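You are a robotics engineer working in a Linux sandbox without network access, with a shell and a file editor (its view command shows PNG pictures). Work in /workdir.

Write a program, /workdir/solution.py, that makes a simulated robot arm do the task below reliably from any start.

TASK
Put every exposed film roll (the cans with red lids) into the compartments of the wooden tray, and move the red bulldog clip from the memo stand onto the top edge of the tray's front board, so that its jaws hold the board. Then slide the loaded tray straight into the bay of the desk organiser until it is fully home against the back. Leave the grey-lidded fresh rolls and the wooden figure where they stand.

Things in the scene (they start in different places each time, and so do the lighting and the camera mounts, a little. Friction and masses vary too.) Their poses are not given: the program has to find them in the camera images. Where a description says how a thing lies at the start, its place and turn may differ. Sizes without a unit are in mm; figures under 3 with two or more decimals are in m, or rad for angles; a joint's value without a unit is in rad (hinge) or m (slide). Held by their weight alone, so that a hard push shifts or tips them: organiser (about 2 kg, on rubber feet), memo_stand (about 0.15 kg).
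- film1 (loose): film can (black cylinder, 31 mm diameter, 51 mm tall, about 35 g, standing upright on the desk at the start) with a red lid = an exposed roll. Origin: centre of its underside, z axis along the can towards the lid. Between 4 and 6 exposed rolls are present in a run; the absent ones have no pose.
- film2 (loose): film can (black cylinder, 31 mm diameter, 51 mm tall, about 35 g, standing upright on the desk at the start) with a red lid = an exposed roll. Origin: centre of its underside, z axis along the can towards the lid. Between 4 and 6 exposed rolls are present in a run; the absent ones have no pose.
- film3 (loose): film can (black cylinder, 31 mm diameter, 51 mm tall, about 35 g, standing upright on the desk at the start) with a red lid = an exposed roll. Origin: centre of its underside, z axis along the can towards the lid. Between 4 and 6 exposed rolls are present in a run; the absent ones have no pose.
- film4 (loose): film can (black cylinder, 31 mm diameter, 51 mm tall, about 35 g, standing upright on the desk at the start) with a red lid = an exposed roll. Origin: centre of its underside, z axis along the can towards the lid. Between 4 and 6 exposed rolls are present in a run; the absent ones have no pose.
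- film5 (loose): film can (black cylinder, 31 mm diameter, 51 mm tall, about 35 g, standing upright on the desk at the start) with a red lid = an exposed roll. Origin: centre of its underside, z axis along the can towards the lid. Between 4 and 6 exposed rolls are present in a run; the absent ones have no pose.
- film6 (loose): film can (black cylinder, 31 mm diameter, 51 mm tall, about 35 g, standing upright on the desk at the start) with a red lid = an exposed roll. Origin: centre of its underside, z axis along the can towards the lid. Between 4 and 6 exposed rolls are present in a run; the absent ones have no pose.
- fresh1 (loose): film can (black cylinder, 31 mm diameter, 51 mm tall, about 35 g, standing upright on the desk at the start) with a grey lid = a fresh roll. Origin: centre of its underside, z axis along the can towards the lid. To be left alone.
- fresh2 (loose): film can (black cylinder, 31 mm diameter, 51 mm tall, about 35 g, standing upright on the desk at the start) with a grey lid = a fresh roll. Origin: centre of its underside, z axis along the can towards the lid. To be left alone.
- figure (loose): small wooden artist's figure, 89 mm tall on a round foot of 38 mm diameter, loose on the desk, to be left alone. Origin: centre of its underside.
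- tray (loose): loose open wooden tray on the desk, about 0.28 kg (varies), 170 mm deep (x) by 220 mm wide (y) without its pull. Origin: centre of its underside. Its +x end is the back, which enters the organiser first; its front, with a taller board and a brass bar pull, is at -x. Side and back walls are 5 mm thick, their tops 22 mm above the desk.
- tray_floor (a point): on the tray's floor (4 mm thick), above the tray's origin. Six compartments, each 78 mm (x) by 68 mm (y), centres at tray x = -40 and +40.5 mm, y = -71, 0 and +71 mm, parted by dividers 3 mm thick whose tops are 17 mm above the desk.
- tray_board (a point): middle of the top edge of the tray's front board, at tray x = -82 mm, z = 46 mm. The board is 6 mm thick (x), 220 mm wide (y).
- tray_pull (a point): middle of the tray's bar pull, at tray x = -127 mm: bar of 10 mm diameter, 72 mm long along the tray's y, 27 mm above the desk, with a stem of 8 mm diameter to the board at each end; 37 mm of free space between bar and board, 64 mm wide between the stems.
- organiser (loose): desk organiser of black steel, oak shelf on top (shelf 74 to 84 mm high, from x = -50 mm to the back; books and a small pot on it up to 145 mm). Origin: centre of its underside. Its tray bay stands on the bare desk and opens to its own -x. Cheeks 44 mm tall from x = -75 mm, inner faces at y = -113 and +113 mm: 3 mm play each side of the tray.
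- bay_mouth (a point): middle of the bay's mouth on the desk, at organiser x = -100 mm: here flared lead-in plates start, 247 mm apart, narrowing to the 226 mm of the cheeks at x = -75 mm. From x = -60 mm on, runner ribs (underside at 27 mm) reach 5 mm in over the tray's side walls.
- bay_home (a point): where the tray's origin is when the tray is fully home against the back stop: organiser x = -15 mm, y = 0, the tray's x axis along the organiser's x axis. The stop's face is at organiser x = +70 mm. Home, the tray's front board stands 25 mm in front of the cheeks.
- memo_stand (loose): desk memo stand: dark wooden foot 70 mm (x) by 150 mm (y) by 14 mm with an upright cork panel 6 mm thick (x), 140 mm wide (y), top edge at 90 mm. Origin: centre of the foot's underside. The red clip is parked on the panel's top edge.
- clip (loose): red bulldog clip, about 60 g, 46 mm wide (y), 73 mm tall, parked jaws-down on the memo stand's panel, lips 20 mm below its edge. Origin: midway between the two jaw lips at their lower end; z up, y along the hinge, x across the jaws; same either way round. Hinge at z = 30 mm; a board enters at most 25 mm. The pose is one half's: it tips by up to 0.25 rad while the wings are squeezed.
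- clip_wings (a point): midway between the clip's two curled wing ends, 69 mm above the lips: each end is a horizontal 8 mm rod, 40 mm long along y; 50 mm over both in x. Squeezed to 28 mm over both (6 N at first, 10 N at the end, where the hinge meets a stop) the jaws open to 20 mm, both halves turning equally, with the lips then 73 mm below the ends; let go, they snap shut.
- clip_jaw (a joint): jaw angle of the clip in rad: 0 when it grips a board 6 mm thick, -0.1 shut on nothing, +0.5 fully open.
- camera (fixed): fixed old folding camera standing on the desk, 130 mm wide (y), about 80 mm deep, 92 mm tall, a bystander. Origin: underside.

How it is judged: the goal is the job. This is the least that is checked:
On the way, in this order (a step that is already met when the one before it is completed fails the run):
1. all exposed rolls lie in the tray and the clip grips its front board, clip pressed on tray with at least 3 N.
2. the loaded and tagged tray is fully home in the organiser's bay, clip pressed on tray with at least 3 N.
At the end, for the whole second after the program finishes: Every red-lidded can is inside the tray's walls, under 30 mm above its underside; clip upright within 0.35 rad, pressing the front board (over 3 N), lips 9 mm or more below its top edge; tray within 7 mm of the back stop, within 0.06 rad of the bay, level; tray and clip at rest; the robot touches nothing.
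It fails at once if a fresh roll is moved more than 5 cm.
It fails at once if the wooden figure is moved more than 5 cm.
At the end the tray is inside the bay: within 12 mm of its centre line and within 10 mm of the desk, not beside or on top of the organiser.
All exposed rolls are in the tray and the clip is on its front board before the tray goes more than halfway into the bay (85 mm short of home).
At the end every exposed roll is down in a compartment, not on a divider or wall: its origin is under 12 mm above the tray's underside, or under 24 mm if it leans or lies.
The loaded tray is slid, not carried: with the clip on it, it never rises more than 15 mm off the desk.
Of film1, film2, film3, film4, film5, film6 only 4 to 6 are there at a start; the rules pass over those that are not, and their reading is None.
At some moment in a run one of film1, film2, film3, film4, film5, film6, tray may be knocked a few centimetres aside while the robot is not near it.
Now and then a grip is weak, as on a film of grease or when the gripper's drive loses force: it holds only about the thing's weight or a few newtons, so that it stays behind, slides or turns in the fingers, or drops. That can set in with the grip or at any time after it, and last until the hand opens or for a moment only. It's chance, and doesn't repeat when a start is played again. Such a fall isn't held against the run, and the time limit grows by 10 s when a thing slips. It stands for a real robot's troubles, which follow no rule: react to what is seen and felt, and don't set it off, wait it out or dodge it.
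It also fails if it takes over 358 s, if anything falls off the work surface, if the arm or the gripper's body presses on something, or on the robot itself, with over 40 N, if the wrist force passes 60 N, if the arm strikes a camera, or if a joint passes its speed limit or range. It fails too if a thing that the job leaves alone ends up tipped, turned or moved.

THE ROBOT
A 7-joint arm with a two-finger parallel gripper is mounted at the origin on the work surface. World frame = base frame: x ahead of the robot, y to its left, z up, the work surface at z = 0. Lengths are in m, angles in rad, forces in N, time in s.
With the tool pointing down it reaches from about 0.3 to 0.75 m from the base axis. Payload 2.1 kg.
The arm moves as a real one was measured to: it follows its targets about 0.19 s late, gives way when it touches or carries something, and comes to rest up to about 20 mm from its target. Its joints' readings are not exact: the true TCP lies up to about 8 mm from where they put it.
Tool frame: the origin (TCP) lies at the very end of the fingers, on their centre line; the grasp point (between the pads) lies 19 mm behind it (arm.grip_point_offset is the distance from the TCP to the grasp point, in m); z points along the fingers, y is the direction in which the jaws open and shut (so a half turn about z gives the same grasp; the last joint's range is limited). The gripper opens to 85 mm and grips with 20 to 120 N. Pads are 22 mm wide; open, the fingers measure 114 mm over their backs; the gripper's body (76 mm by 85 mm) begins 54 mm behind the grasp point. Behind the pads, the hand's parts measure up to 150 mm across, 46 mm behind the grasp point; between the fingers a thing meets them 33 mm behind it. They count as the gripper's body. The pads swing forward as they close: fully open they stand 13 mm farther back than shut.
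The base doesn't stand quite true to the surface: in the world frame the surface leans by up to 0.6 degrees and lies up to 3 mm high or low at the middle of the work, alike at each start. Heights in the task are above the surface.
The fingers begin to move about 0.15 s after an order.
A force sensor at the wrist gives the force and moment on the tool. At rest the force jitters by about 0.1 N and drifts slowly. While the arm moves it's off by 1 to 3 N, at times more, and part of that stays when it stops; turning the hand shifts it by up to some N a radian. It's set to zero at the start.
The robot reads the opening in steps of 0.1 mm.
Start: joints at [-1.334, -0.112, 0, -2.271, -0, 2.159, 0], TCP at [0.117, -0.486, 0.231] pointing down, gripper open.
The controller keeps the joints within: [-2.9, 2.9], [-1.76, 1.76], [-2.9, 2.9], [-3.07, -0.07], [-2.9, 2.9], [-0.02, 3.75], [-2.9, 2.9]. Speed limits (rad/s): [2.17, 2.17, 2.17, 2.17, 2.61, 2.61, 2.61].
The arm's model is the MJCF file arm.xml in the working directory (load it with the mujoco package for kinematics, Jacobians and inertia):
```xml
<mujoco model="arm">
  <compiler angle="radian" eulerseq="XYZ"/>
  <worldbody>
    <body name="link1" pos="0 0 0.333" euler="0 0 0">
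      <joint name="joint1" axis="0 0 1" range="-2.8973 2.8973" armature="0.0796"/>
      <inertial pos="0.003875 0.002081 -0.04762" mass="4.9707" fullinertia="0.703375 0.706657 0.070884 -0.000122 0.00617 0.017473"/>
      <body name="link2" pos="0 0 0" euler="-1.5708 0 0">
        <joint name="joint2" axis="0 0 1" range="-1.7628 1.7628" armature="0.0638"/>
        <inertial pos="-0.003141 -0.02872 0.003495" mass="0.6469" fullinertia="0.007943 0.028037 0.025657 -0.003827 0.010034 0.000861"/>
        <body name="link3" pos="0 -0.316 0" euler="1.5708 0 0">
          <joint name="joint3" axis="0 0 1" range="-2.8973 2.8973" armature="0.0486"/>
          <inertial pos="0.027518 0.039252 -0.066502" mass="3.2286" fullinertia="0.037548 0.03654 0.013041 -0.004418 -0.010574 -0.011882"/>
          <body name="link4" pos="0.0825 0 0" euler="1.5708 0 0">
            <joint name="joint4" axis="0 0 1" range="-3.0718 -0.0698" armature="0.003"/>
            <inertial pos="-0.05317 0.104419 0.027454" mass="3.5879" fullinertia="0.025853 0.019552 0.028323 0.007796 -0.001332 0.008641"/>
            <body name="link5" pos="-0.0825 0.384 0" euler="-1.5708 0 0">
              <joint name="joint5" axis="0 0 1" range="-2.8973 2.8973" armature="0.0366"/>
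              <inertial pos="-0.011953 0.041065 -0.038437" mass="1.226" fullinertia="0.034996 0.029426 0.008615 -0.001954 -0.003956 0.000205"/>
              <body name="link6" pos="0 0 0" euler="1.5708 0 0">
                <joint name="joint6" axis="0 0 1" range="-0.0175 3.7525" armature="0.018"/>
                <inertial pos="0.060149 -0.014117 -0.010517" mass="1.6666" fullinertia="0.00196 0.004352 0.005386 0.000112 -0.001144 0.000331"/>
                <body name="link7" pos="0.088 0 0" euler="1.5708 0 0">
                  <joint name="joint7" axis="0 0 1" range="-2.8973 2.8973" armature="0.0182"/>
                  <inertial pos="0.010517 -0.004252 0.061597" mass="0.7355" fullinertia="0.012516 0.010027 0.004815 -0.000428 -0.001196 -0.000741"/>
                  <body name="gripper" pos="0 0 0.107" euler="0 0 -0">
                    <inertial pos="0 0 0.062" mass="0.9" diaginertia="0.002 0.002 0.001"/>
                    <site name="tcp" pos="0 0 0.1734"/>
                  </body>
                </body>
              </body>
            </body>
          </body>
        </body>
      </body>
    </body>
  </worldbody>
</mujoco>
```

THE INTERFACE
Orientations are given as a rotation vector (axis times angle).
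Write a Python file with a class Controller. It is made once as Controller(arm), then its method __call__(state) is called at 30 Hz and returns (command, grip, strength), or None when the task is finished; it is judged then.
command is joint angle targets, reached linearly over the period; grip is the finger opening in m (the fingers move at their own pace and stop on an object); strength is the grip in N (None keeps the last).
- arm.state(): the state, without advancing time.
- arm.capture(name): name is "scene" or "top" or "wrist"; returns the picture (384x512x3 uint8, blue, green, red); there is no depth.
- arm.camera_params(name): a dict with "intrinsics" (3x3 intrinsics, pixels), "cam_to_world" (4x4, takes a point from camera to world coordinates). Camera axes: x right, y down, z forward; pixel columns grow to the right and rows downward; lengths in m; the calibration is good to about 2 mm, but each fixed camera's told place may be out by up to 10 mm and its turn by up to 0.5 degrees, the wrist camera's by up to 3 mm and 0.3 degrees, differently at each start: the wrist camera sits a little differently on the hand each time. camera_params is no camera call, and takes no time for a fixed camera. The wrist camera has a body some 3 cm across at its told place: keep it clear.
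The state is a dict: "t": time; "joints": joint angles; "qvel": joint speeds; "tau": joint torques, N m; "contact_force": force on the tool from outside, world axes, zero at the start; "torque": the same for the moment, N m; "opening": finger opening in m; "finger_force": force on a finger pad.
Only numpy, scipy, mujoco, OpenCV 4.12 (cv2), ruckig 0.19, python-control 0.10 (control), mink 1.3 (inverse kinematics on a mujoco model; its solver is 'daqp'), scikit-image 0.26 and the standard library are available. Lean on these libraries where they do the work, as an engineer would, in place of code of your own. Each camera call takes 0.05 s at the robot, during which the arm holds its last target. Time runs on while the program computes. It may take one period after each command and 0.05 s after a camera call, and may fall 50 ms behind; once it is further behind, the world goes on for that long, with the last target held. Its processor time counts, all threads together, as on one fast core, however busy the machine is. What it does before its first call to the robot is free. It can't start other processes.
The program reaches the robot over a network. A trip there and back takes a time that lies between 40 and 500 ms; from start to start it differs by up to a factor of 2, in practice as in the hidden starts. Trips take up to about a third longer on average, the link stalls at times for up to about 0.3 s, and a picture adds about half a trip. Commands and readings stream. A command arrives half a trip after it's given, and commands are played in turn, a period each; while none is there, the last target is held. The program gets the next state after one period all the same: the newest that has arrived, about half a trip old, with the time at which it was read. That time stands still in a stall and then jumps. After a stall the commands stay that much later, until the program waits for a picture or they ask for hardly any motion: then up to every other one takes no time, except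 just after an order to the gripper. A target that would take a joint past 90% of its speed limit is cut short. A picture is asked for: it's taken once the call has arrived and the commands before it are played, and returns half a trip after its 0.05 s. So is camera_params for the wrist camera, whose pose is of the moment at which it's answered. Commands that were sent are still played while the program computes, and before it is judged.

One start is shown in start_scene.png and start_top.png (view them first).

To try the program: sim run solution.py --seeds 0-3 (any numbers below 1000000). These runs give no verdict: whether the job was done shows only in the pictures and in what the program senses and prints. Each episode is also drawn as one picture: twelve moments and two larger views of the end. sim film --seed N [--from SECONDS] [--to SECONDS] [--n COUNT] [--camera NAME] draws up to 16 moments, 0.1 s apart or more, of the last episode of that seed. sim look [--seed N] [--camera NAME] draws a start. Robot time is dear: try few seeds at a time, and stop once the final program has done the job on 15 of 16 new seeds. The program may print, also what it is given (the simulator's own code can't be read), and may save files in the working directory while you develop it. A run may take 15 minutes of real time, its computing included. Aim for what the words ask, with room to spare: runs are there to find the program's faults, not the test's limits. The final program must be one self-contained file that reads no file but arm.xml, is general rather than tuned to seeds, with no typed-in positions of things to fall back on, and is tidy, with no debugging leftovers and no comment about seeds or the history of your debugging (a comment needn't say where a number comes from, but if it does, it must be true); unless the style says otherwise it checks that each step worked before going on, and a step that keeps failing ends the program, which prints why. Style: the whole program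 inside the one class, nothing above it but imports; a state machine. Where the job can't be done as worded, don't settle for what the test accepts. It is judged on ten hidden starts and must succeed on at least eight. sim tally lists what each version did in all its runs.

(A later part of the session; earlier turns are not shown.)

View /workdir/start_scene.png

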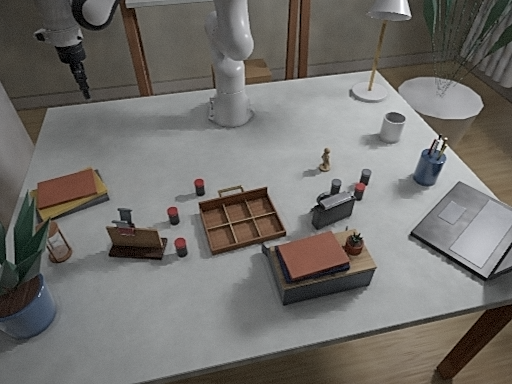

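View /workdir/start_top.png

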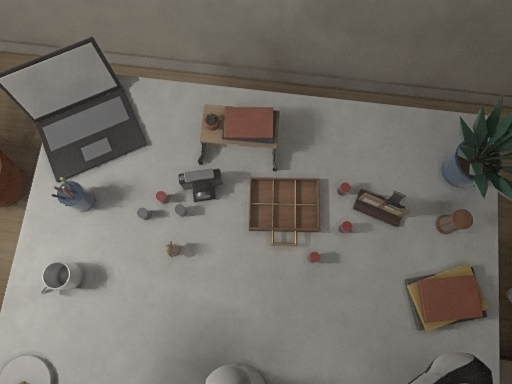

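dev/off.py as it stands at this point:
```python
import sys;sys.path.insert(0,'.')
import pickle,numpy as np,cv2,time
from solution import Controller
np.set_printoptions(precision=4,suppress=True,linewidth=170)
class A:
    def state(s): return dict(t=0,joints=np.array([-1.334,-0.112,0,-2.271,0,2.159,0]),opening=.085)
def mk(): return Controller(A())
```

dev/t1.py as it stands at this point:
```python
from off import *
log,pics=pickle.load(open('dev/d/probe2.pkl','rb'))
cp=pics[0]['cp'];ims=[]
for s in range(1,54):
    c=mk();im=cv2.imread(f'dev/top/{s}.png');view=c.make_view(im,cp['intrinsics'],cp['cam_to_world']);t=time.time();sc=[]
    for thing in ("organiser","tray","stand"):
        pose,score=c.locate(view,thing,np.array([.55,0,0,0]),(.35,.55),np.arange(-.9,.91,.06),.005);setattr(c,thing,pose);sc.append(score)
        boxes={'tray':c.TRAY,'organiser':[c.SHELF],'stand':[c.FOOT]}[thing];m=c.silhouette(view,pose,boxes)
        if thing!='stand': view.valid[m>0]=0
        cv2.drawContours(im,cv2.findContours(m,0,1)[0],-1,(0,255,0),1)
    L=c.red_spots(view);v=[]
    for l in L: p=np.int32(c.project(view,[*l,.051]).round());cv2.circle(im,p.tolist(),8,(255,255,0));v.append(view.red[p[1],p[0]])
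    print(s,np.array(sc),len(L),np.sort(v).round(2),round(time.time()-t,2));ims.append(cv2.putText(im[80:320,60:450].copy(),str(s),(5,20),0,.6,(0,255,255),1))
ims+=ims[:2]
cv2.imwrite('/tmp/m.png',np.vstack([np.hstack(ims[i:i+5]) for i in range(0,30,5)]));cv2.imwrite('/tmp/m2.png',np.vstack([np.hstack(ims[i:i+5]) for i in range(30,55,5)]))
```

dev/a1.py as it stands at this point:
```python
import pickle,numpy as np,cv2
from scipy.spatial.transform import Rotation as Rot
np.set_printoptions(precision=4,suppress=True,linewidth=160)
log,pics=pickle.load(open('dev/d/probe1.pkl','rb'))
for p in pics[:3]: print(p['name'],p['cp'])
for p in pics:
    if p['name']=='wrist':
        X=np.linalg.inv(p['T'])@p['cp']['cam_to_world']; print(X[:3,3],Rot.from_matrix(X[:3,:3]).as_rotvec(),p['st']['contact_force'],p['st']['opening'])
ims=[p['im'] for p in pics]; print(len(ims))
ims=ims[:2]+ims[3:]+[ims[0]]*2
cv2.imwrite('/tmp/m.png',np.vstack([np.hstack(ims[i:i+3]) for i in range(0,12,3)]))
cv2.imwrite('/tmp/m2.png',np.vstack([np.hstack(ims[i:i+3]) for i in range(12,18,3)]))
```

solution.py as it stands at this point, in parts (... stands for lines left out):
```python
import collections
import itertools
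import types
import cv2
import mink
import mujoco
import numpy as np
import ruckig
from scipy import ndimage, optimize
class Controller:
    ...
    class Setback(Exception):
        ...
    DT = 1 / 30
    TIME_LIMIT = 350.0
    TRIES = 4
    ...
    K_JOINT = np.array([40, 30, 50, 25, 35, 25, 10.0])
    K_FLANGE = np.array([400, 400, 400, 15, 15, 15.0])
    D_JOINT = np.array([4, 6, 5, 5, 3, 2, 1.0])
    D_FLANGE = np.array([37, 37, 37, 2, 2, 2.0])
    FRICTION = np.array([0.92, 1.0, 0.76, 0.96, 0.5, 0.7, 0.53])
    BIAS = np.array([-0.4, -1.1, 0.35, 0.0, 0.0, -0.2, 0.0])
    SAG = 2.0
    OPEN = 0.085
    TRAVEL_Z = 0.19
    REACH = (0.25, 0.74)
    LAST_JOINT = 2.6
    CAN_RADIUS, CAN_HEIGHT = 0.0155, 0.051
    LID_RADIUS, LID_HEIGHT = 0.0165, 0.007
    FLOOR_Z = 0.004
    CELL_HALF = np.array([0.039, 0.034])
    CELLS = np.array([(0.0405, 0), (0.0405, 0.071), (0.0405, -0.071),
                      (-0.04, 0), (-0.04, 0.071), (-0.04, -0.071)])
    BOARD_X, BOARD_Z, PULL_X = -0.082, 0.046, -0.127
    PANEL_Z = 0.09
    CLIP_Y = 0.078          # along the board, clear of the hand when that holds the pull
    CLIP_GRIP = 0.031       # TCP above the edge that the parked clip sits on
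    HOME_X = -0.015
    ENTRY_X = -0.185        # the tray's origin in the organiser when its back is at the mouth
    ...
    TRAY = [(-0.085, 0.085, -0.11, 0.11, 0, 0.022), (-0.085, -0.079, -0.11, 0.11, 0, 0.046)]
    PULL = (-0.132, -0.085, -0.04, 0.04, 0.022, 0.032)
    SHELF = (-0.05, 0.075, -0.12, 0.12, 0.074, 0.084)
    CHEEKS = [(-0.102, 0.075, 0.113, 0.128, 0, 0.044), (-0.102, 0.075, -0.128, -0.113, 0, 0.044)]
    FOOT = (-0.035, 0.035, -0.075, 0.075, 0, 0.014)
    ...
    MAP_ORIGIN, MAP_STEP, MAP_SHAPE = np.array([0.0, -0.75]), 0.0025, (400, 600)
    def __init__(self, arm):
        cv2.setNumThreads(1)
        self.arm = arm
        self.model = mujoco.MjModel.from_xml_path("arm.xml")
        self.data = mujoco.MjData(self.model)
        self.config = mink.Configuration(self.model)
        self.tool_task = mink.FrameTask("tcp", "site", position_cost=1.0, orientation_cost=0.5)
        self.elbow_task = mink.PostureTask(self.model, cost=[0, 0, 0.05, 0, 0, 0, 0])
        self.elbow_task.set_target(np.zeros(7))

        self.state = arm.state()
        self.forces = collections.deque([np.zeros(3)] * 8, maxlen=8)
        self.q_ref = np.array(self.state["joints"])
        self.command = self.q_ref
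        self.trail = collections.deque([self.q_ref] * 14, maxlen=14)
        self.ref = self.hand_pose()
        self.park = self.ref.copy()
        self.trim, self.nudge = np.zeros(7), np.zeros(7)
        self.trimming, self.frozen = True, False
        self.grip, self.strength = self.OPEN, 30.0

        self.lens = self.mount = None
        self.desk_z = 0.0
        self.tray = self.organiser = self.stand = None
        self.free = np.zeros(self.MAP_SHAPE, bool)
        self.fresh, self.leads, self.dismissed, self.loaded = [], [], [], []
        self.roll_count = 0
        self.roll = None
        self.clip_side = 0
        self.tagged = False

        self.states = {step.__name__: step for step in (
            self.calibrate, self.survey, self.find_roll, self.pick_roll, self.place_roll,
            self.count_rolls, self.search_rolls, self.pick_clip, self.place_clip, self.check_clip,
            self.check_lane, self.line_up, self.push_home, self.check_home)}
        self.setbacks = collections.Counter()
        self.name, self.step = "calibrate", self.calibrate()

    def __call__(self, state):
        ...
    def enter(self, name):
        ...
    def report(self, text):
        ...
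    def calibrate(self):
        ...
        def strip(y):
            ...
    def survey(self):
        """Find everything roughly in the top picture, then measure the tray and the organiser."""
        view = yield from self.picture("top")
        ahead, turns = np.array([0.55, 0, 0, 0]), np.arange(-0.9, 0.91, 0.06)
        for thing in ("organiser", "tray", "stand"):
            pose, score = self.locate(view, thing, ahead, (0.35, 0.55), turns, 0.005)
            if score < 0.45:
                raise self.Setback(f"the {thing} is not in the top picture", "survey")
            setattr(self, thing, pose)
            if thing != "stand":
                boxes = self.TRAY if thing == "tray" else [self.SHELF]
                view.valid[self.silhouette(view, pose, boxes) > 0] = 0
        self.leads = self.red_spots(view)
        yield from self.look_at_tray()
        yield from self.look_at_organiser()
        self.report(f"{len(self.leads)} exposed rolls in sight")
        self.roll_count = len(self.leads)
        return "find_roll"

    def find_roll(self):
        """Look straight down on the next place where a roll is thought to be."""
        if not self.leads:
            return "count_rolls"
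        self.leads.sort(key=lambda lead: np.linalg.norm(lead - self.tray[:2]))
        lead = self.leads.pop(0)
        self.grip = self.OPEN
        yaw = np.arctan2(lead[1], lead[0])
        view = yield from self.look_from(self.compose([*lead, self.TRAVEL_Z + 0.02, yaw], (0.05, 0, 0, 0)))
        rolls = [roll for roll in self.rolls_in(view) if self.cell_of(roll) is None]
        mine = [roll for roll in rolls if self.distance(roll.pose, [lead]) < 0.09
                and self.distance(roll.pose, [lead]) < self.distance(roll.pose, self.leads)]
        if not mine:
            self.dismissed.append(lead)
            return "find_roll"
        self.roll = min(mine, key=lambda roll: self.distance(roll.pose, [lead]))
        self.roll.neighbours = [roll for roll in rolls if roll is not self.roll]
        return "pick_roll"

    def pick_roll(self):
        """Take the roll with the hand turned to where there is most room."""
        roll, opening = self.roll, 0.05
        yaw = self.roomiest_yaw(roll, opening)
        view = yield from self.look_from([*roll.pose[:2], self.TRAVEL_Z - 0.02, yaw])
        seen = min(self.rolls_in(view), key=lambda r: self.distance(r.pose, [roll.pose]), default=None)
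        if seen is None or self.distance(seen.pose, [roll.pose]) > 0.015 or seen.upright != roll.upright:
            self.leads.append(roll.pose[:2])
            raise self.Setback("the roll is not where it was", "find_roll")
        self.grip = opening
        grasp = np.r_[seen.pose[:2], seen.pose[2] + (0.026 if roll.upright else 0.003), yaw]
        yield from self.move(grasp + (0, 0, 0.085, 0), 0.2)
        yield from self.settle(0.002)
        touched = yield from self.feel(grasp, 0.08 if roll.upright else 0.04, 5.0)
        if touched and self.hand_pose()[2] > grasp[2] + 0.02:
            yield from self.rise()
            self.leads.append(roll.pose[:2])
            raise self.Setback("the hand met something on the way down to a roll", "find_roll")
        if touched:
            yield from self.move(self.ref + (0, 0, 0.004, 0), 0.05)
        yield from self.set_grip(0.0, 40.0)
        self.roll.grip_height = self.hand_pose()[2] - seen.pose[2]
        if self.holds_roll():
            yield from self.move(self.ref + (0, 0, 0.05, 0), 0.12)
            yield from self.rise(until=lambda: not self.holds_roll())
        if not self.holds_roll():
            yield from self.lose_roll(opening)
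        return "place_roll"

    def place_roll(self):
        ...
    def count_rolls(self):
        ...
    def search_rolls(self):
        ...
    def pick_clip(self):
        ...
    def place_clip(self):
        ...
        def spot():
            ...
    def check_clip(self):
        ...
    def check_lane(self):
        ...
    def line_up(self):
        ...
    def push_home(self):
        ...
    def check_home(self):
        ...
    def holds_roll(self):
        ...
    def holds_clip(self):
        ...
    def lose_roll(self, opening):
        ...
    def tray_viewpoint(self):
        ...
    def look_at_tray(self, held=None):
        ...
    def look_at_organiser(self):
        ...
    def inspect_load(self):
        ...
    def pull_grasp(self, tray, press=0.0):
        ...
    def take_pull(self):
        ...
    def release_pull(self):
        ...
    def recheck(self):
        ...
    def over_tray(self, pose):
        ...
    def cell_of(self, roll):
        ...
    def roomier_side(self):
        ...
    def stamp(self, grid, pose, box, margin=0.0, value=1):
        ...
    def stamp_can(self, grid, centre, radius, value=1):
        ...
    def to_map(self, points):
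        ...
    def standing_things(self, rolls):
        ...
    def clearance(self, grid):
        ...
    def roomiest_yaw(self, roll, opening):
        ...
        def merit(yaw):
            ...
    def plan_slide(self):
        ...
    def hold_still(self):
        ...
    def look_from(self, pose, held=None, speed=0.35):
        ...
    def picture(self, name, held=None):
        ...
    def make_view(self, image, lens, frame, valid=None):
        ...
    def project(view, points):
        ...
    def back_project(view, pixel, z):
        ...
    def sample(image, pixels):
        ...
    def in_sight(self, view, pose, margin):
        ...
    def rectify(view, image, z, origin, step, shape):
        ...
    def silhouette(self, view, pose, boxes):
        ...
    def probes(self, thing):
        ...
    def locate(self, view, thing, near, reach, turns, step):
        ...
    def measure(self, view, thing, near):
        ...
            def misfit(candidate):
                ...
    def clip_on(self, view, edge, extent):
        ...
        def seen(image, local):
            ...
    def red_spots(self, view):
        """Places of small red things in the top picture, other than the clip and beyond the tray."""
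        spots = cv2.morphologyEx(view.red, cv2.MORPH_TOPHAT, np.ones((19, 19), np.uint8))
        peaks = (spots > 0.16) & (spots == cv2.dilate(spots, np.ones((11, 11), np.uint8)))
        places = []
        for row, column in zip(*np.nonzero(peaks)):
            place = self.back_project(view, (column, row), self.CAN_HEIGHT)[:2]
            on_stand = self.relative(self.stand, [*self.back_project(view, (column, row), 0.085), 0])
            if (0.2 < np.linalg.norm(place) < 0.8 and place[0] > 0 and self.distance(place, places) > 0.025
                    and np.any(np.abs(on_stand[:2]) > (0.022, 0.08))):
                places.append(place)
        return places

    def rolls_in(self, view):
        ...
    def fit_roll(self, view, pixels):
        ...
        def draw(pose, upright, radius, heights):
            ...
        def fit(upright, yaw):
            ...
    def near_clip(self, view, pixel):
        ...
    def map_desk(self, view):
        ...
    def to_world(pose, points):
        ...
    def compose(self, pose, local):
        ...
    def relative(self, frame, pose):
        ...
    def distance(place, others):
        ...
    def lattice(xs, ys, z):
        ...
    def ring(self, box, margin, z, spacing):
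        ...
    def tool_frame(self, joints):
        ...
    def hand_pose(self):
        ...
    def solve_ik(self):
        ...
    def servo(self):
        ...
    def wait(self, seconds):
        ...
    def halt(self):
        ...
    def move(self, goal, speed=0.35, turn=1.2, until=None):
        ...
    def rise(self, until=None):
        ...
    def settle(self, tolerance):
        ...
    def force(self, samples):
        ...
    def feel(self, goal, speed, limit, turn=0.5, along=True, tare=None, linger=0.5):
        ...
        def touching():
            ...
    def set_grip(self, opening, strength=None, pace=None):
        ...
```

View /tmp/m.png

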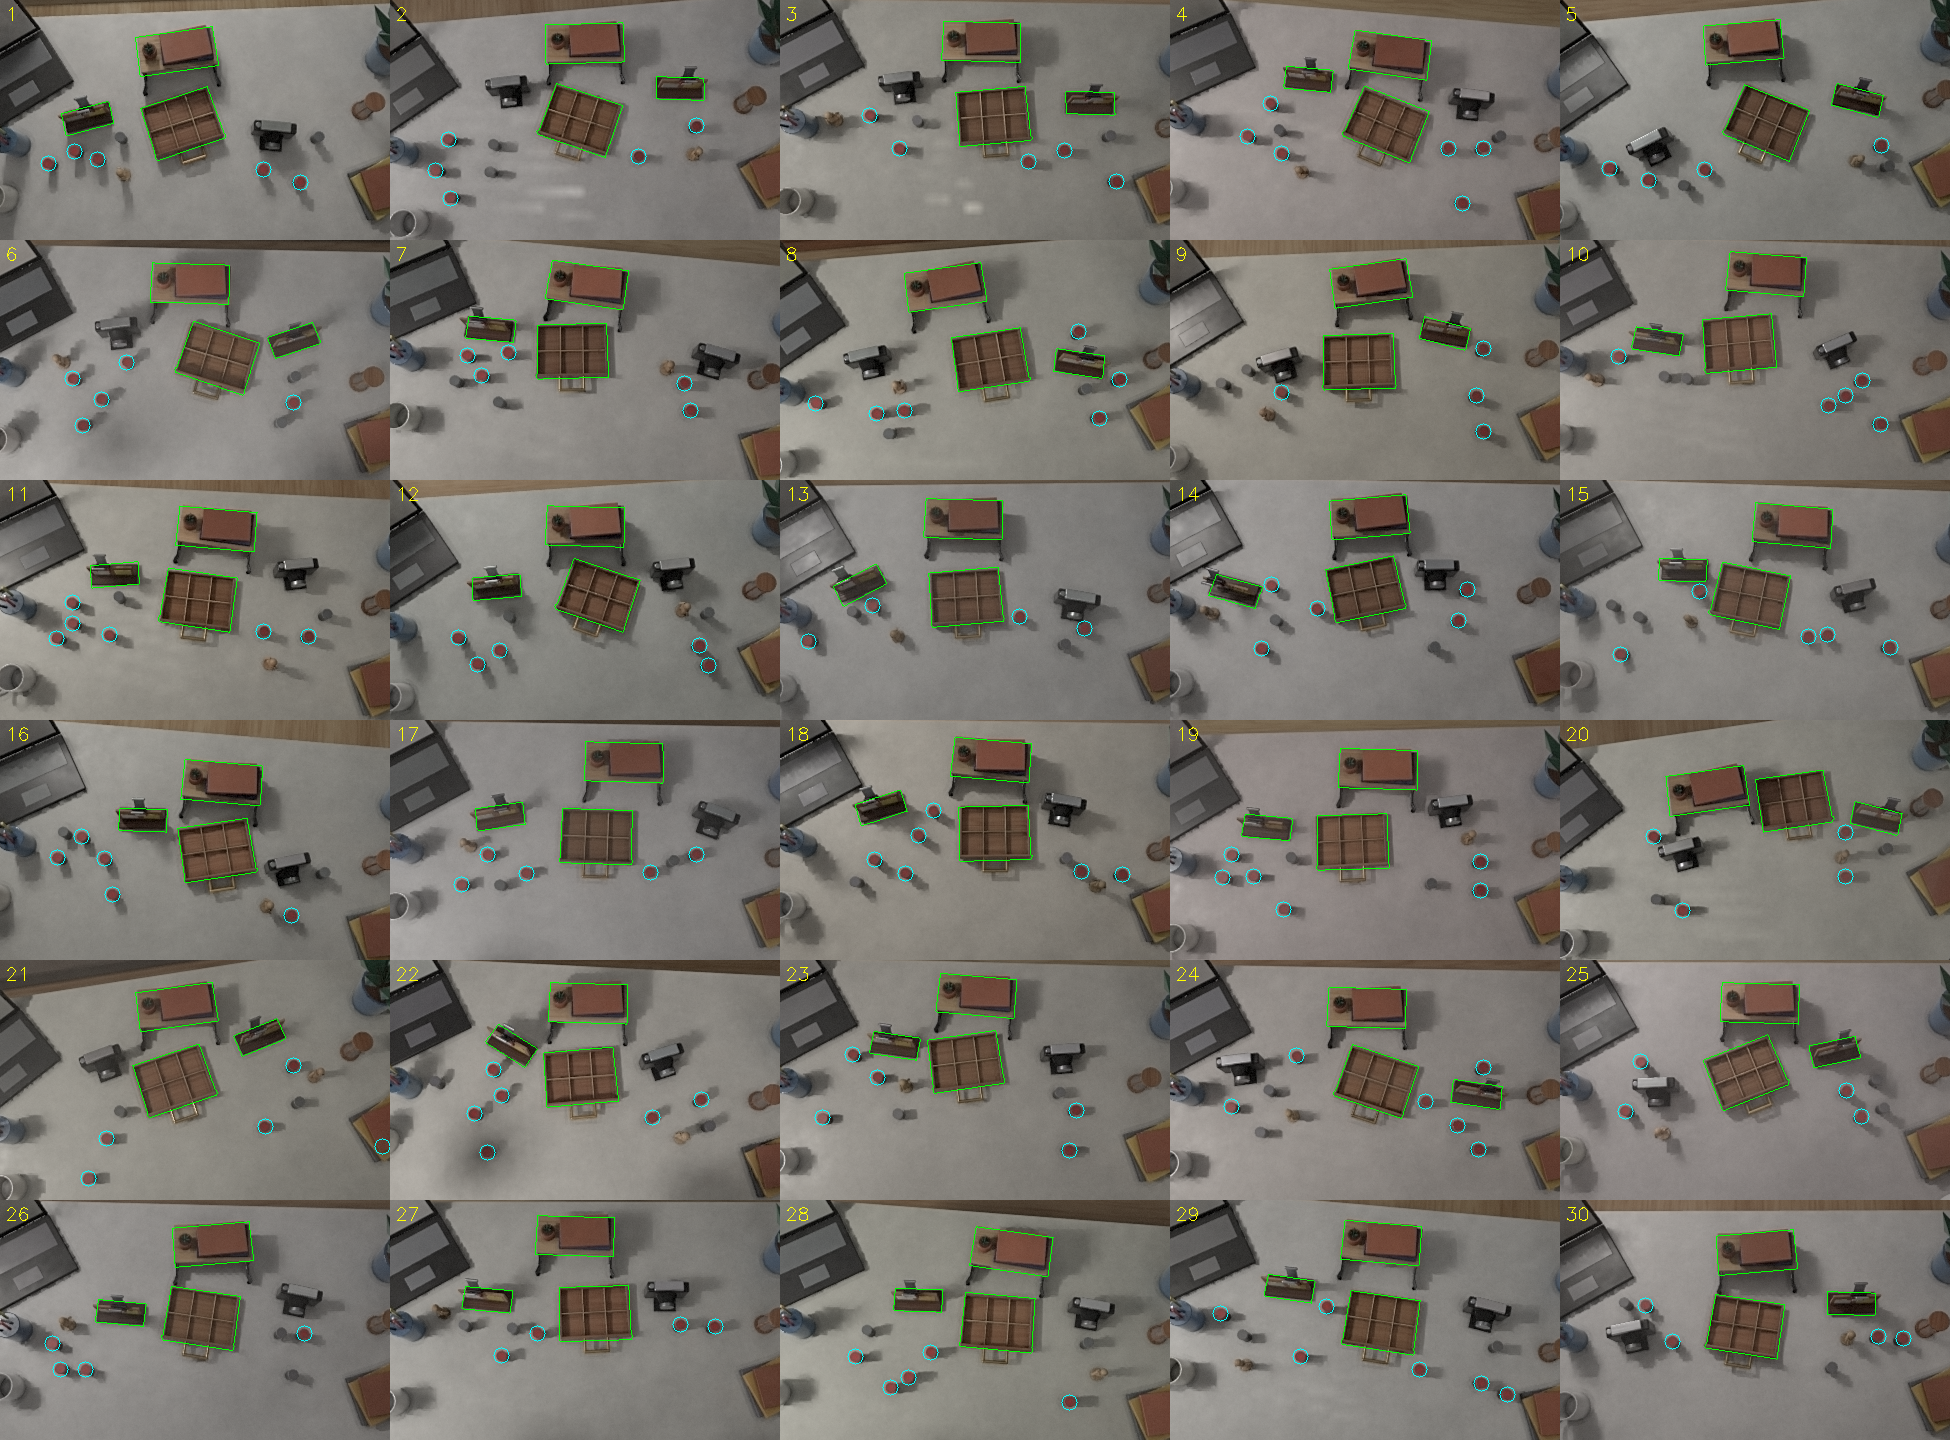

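```bash
cd /workdir; python - <<'E'
s=open('solution.py').read()
s=s.replace("""        peaks = (spots > 0.16) & (spots == cv2.dilate(spots, np.ones((11, 11), np.uint8)))
""","""        alone = view.red > 3.5 * cv2.blur(view.red, (27, 27))
        peaks = (spots > 0.12) & alone & (spots == cv2.dilate(spots, np.ones((11, 11), np.uint8)))
""")
s=s.replace("        self.roll_count = len(self.leads)\n","").replace("self.roll_count = 0","self.roll_count = 4         # the fewest there can be, raised as more are seen")
s=s.replace("""        self.roll.neighbours = [roll for roll in rolls if roll is not self.roll]
""","""        self.roll.neighbours = [roll for roll in rolls if roll is not self.roll]
""")
s=s.replace("""        grasp = np.r_[seen.pose[:2]""","""        if not self.over_tray(seen.pose):
            self.roll_count = max(self.roll_count, len(self.loaded) + 1)
        grasp = np.r_[seen.pose[:2]""")
open('solution.py','w').write(s)
E
python dev/t1.py | awk '{printf "%s; ", $0} NR%2==0{print ""}' | sed 's/\[0\.[0-9 .]*\] \([0-9]\) /\1 /g'
cat > dev/t2.py <<'E'
from off import *
log,pics=pickle.load(open('dev/d/probe2.pkl','rb'));pics+=pickle.load(open('dev/d/probe1.pkl','rb'))[1][3:12]
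c=mk();cp=pics[0]['cp'];view=c.make_view(pics[0]['im'],cp['intrinsics'],cp['cam_to_world'])
for thing in ("organiser","tray","stand"):
    pose,score=c.locate(view,thing,np.array([.55,0,0,0]),(.35,.55),np.arange(-.9,.91,.06),.005);setattr(c,thing,pose);print(thing,pose)
def drive(g):
    try:
        while 1: next(g)
    except StopIteration as e: return e.value
def use(p):
    c.arm.state=lambda:p['st'];c.arm.capture=lambda n:p['im'];c.arm.camera_params=lambda n:p['cp'];c.state=p['st']
use(pics[1]);c.set_grip=lambda *a:iter(());drive(c.calibrate());print(c.mount)
ims=[]
for i,p in enumerate(pics):
    if i<2: continue
    use(p);t=time.time();v=drive(c.picture('wrist'));im=p['im'].copy();n=len(c.fresh);c.map_desk(v);t1=time.time()-t
    for thing in ("organiser","tray","stand"):
        P=getattr(c,thing)
        if not c.in_sight(v,P+(0,0,.02,0),10):continue
        try: t=time.time();pose=c.measure(v,thing,P)
        except Exception as e: print(i,e);continue
        print(i,thing,pose,round(time.time()-t,2))
        m=c.silhouette(v,pose,{'tray':c.TRAY,'organiser':[c.SHELF],'stand':[c.FOOT]}[thing]);cv2.drawContours(im,cv2.findContours(m,0,1)[0],-1,(0,255,0),1)
        if thing=='stand':
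            t=time.time();print('  clip',c.clip_on(v,c.compose(pose,(0,0,.09,0)),(-.06,.06)),c.dbg,time.time()-t)
    R=c.rolls_in(v);print(i,round(t1,2),[(r.pose[:2].round(3).tolist(),r.upright,round(float(r.overlap),2),round(float(r.dark),2)) for r in R],'fresh',c.fresh[n:])
cv2.imwrite('/tmp/m.png',cv2.resize(np.hstack([np.uint8(c.free)*255,255-c.standing_things([])*255])[::-1,::-1],None,fx=1.6,fy=1.6))
E
python dev/t2.py
```

View /tmp/m.png

```text
1 6 [0.13 0.47 0.48 0.49 0.5  0.51] 0.17; 2 5 [0.38 0.39 0.39 0.39 0.41] 0.17; 
3 5 [0.41 0.42 0.43 0.45 0.47] 0.16; 4 6 [0.39 0.41 0.41 0.42 0.45 0.45] 0.17; 
5 4 [0.4  0.45 0.46 0.49] 0.17; 6 5 [0.39 0.39 0.41 0.42 0.46] 0.16; 
7 5 [0.45 0.46 0.49 0.5  0.52] 0.17; 8 7 [0.13 0.4  0.42 0.42 0.45 0.46 0.47] 0.17; 
9 4 [0.33 0.36 0.37 0.38] 0.17; 10 5 [0.37 0.37 0.38 0.38 0.39] 0.16; 
11 6 [0.38 0.38 0.38 0.38 0.42 0.43] 0.17; 12 5 [0.42 0.44 0.49 0.49 0.49] 0.17; 
13 4 [0.38 0.4  0.42 0.44] 0.17; 14 5 [0.47 0.48 0.48 0.48 0.49] 0.16; 
15 5 [0.34 0.35 0.38 0.38 0.39] 0.16; 16 5 [0.44 0.45 0.48 0.48 0.49] 0.17; 
17 5 [0.38 0.39 0.4  0.42 0.43] 0.17; 18 6 [0.37 0.37 0.39 0.4  0.41 0.42] 0.16; 
19 6 [0.29 0.33 0.33 0.34 0.38 0.38] 0.16; 20 4 [0.27 0.29 0.42 0.44] 0.17; 
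21 4 [0.33 0.34 0.4  0.41] 0.16; 22 6 [0.3  0.4  0.41 0.43 0.46 0.47] 0.16; 
23 5 [0.32 0.38 0.42 0.43 0.44] 0.16; 24 6 [0.37 0.38 0.4  0.41 0.42 0.42] 0.17; 
25 4 [0.39 0.41 0.41 0.44] 0.17; 26 4 [0.4  0.4  0.42 0.44] 0.16; 
27 4 [0.48 0.49 0.54 0.54] 0.16; 28 6 [0.13 0.45 0.52 0.52 0.52 0.53] 0.17; 
29 6 [0.41 0.43 0.45 0.47 0.5  0.51] 0.17; 30 4 [0.39 0.41 0.42 0.42] 0.16; 
31 5 [0.15 0.47 0.49 0.5  0.52] 0.18; 32 5 [0.4  0.43 0.43 0.44 0.44] 0.17; 
33 5 [0.39 0.41 0.41 0.44 0.44] 0.17; 34 7 [0.12 0.37 0.37 0.38 0.4  0.44 0.44] 0.17; 
35 6 [0.3  0.31 0.31 0.32 0.32 0.33] 0.17; 36 6 [0.13 0.37 0.37 0.37 0.39 0.42] 0.17; 
37 7 [0.13 0.16 0.48 0.52 0.56 0.58 0.58] 0.22; 38 4 [0.33 0.34 0.35 0.37] 0.23; 
39 7 [0.13 0.37 0.42 0.43 0.44 0.46 0.48] 0.23; 40 6 [0.14 0.38 0.41 0.46 0.46 0.47] 0.24; 
41 6 [0.38 0.44 0.46 0.46 0.47 0.49] 0.18; 42 5 [0.37 0.42 0.42 0.44 0.45] 0.18; 
43 5 [0.42 0.43 0.43 0.43 0.45] 0.19; 44 7 [0.13 0.36 0.42 0.42 0.43 0.44 0.44] 0.19; 
45 6 [0.43 0.46 0.48 0.51 0.53 0.53] 0.19; 46 5 [0.26 0.38 0.43 0.43 0.44] 0.18; 
47 5 [0.38 0.4  0.4  0.43 0.45] 0.2; 48 6 [0.42 0.44 0.44 0.44 0.46 0.49] 0.19; 
49 6 [0.36 0.37 0.39 0.4  0.4  0.4 ] 0.19; 50 5 [0.39 0.39 0.42 0.43 0.44] 0.19; 
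51 5 [0.43 0.46 0.47 0.53 0.55] 0.17; 52 5 [0.4  0.42 0.43 0.46 0.46] 0.17; 
53 4 [0.44 0.45 0.47 0.49] 0.19; organiser [ 0.785 -0.025  0.    -0.06 ]
tray [ 0.57  0.    0.   -0.12]
stand [ 0.615 -0.34   0.    -0.6  ]
[[-0.0002  0.9556  0.2945 -0.0758]
 [-1.     -0.0002 -0.0001  0.0147]
 [-0.     -0.2945  0.9556 -0.1415]
 [ 0.      0.      0.      1.    ]]
2 stand [ 0.6014 -0.3524  0.032  -0.5088] 0.02
  clip None (array([-0.004 , -0.0045,  0.    ]), np.float32(0.4008476), np.float32(0.88281065), np.float32(0.2520005)) 0.13353610038757324
2 0.05 [([0.492, -0.193], True, 0.86, 0.86), ([0.562, -0.247], True, 0.85, 0.85)] fresh [array([ 0.5016, -0.286 ])]
3 stand [ 0.6099 -0.3502  0.0022 -0.5182] 0.02
  clip [ 0.6022 -0.3596  0.0922 -0.5182] (array([-0.002 , -0.012 , -0.0025]), np.float32(0.7384911), np.float32(1.0), np.float32(0.15882447)) 0.13123178482055664
3 0.04 [([0.49, -0.189], True, 0.84, 0.79), ([0.56, -0.243], True, 0.84, 0.84)] fresh []
4 stand [ 0.6099 -0.3509 -0.0003 -0.5196] 0.03
  clip [ 0.6022 -0.3604  0.0897 -0.5196] (array([-0.002, -0.012,  0.005]), np.float32(0.6287548), np.float32(1.0), np.float32(0.12621403)) 0.12762689590454102
4 0.04 [([0.491, -0.189], True, 0.84, 0.78), ([0.561, -0.243], True, 0.84, 0.84), ([0.491, -0.423], True, 0.88, 0.6)] fresh []
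5 stand [ 0.6278 -0.319  -0.     -0.5239] 0.02
  clip [ 0.6057 -0.3633  0.09   -0.5239] (array([ 0.003 , -0.0495, -0.005 ]), np.float32(0.6316027), np.float32(1.0), np.float32(0.20378879)) 0.11867737770080566
5 0.04 [([0.49, -0.188], True, 0.86, 0.79), ([0.56, -0.242], True, 0.85, 0.85)] fresh []
6 stand [ 0.6098 -0.3502  0.0012 -0.5175] 0.02
  clip [ 0.6021 -0.3597  0.0912 -0.5175] (array([-0.002 , -0.012 , -0.0025]), np.float32(0.6593968), np.float32(1.0), np.float32(0.1585534)) 0.11556124687194824
6 0.04 [([0.49, -0.189], True, 0.85, 0.78), ([0.56, -0.243], True, 0.85, 0.85)] fresh []
7 organiser [ 0.7857 -0.0608 -0.     -0.1066] 0.02
7 tray [ 0.571  -0.0065  0.0056 -0.1244] 0.03
7 0.04 [] fresh []
8 tray [ 0.5731 -0.0062  0.0034 -0.1195] 0.04
8 0.04 [] fresh []
9 organiser [ 0.786  -0.0328  0.0021 -0.1142] 0.02
9 0.04 [] fresh []
10 organiser [ 0.7854 -0.0316  0.002  -0.1147] 0.03
10 0.04 [] fresh []
11 tray [ 0.5691 -0.0039  0.0092 -0.124 ] 0.03
11 0.04 [([0.42, 0.27], True, 0.86, 0.86), ([0.581, 0.348], True, 0.83, 0.83)] fresh [array([0.4293, 0.3682]), array([0.6123, 0.1762])]
12 0.04 [([0.425, 0.274], True, 0.84, 0.83)] fresh []
13 0.04 [] fresh []
14 0.04 [([0.425, 0.274], True, 0.84, 0.83)] fresh []
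15 tray [ 0.5696 -0.0151  0.0044 -0.1226] 0.06
15 0.04 [] fresh [array([ 0.4717, -0.0105])]
16 tray [ 0.5709 -0.0045  0.0068 -0.1215] 0.04
16 0.05 [] fresh [array([0.4749, 0.0264])]
17 0.05 [([0.494, -0.194], True, 0.83, 0.81), ([0.564, -0.248], True, 0.81, 0.81)] fresh []
18 0.04 [([0.496, -0.191], True, 0.83, 0.76), ([0.497, -0.426], True, 0.88, 0.79)] fresh [array([ 0.4619, -0.0064])]
19 0.04 [([0.495, -0.194], True, 0.9, 0.76)] fresh [array([0.4658, 0.0229])]
20 tray [ 0.5726 -0.0072  0.0047 -0.1247] 0.03
20 stand [ 0.6154 -0.3599 -0.0071 -0.5212] 0.02
  clip None (array([-0.005, -0.06 , -0.005]), np.float32(0.0), np.float32(1.0), np.float32(0.0)) 0.11348271369934082
20 0.04 [([0.492, -0.193], True, 0.91, 0.63), ([0.562, -0.247], True, 0.9, 0.73)] fresh [array([0.6099, 0.2195])]
21 0.04 [([0.339, 0.305], True, 0.88, 0.88), ([0.423, 0.271], True, 0.87, 0.87)] fresh [array([0.4586, 0.0177])]
22 0.04 [([0.421, 0.274], True, 0.85, 0.85), ([0.337, 0.308], True, 0.82, 0.82)] fresh [array([0.618 , 0.1961])]
23 tray [ 0.5712 -0.0048  0.0075 -0.1222] 0.04
23 0.04 [] fresh []
24 tray [ 0.5705 -0.0081  0.0044 -0.1225] 0.04
24 0.04 [] fresh []
25 stand [ 0.5739 -0.3431  0.0766 -0.5103] 0.02
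  clip None (array([ 0.0035, -0.0405,  0.    ]), np.float32(0.31361338), np.float32(0.9742707), np.float32(0.0)) 0.1095740795135498
25 0.04 [([0.493, -0.192], True, 0.89, 0.89), ([0.563, -0.245], True, 0.85, 0.76)] fresh [array([ 0.6267, -0.3107])]
```

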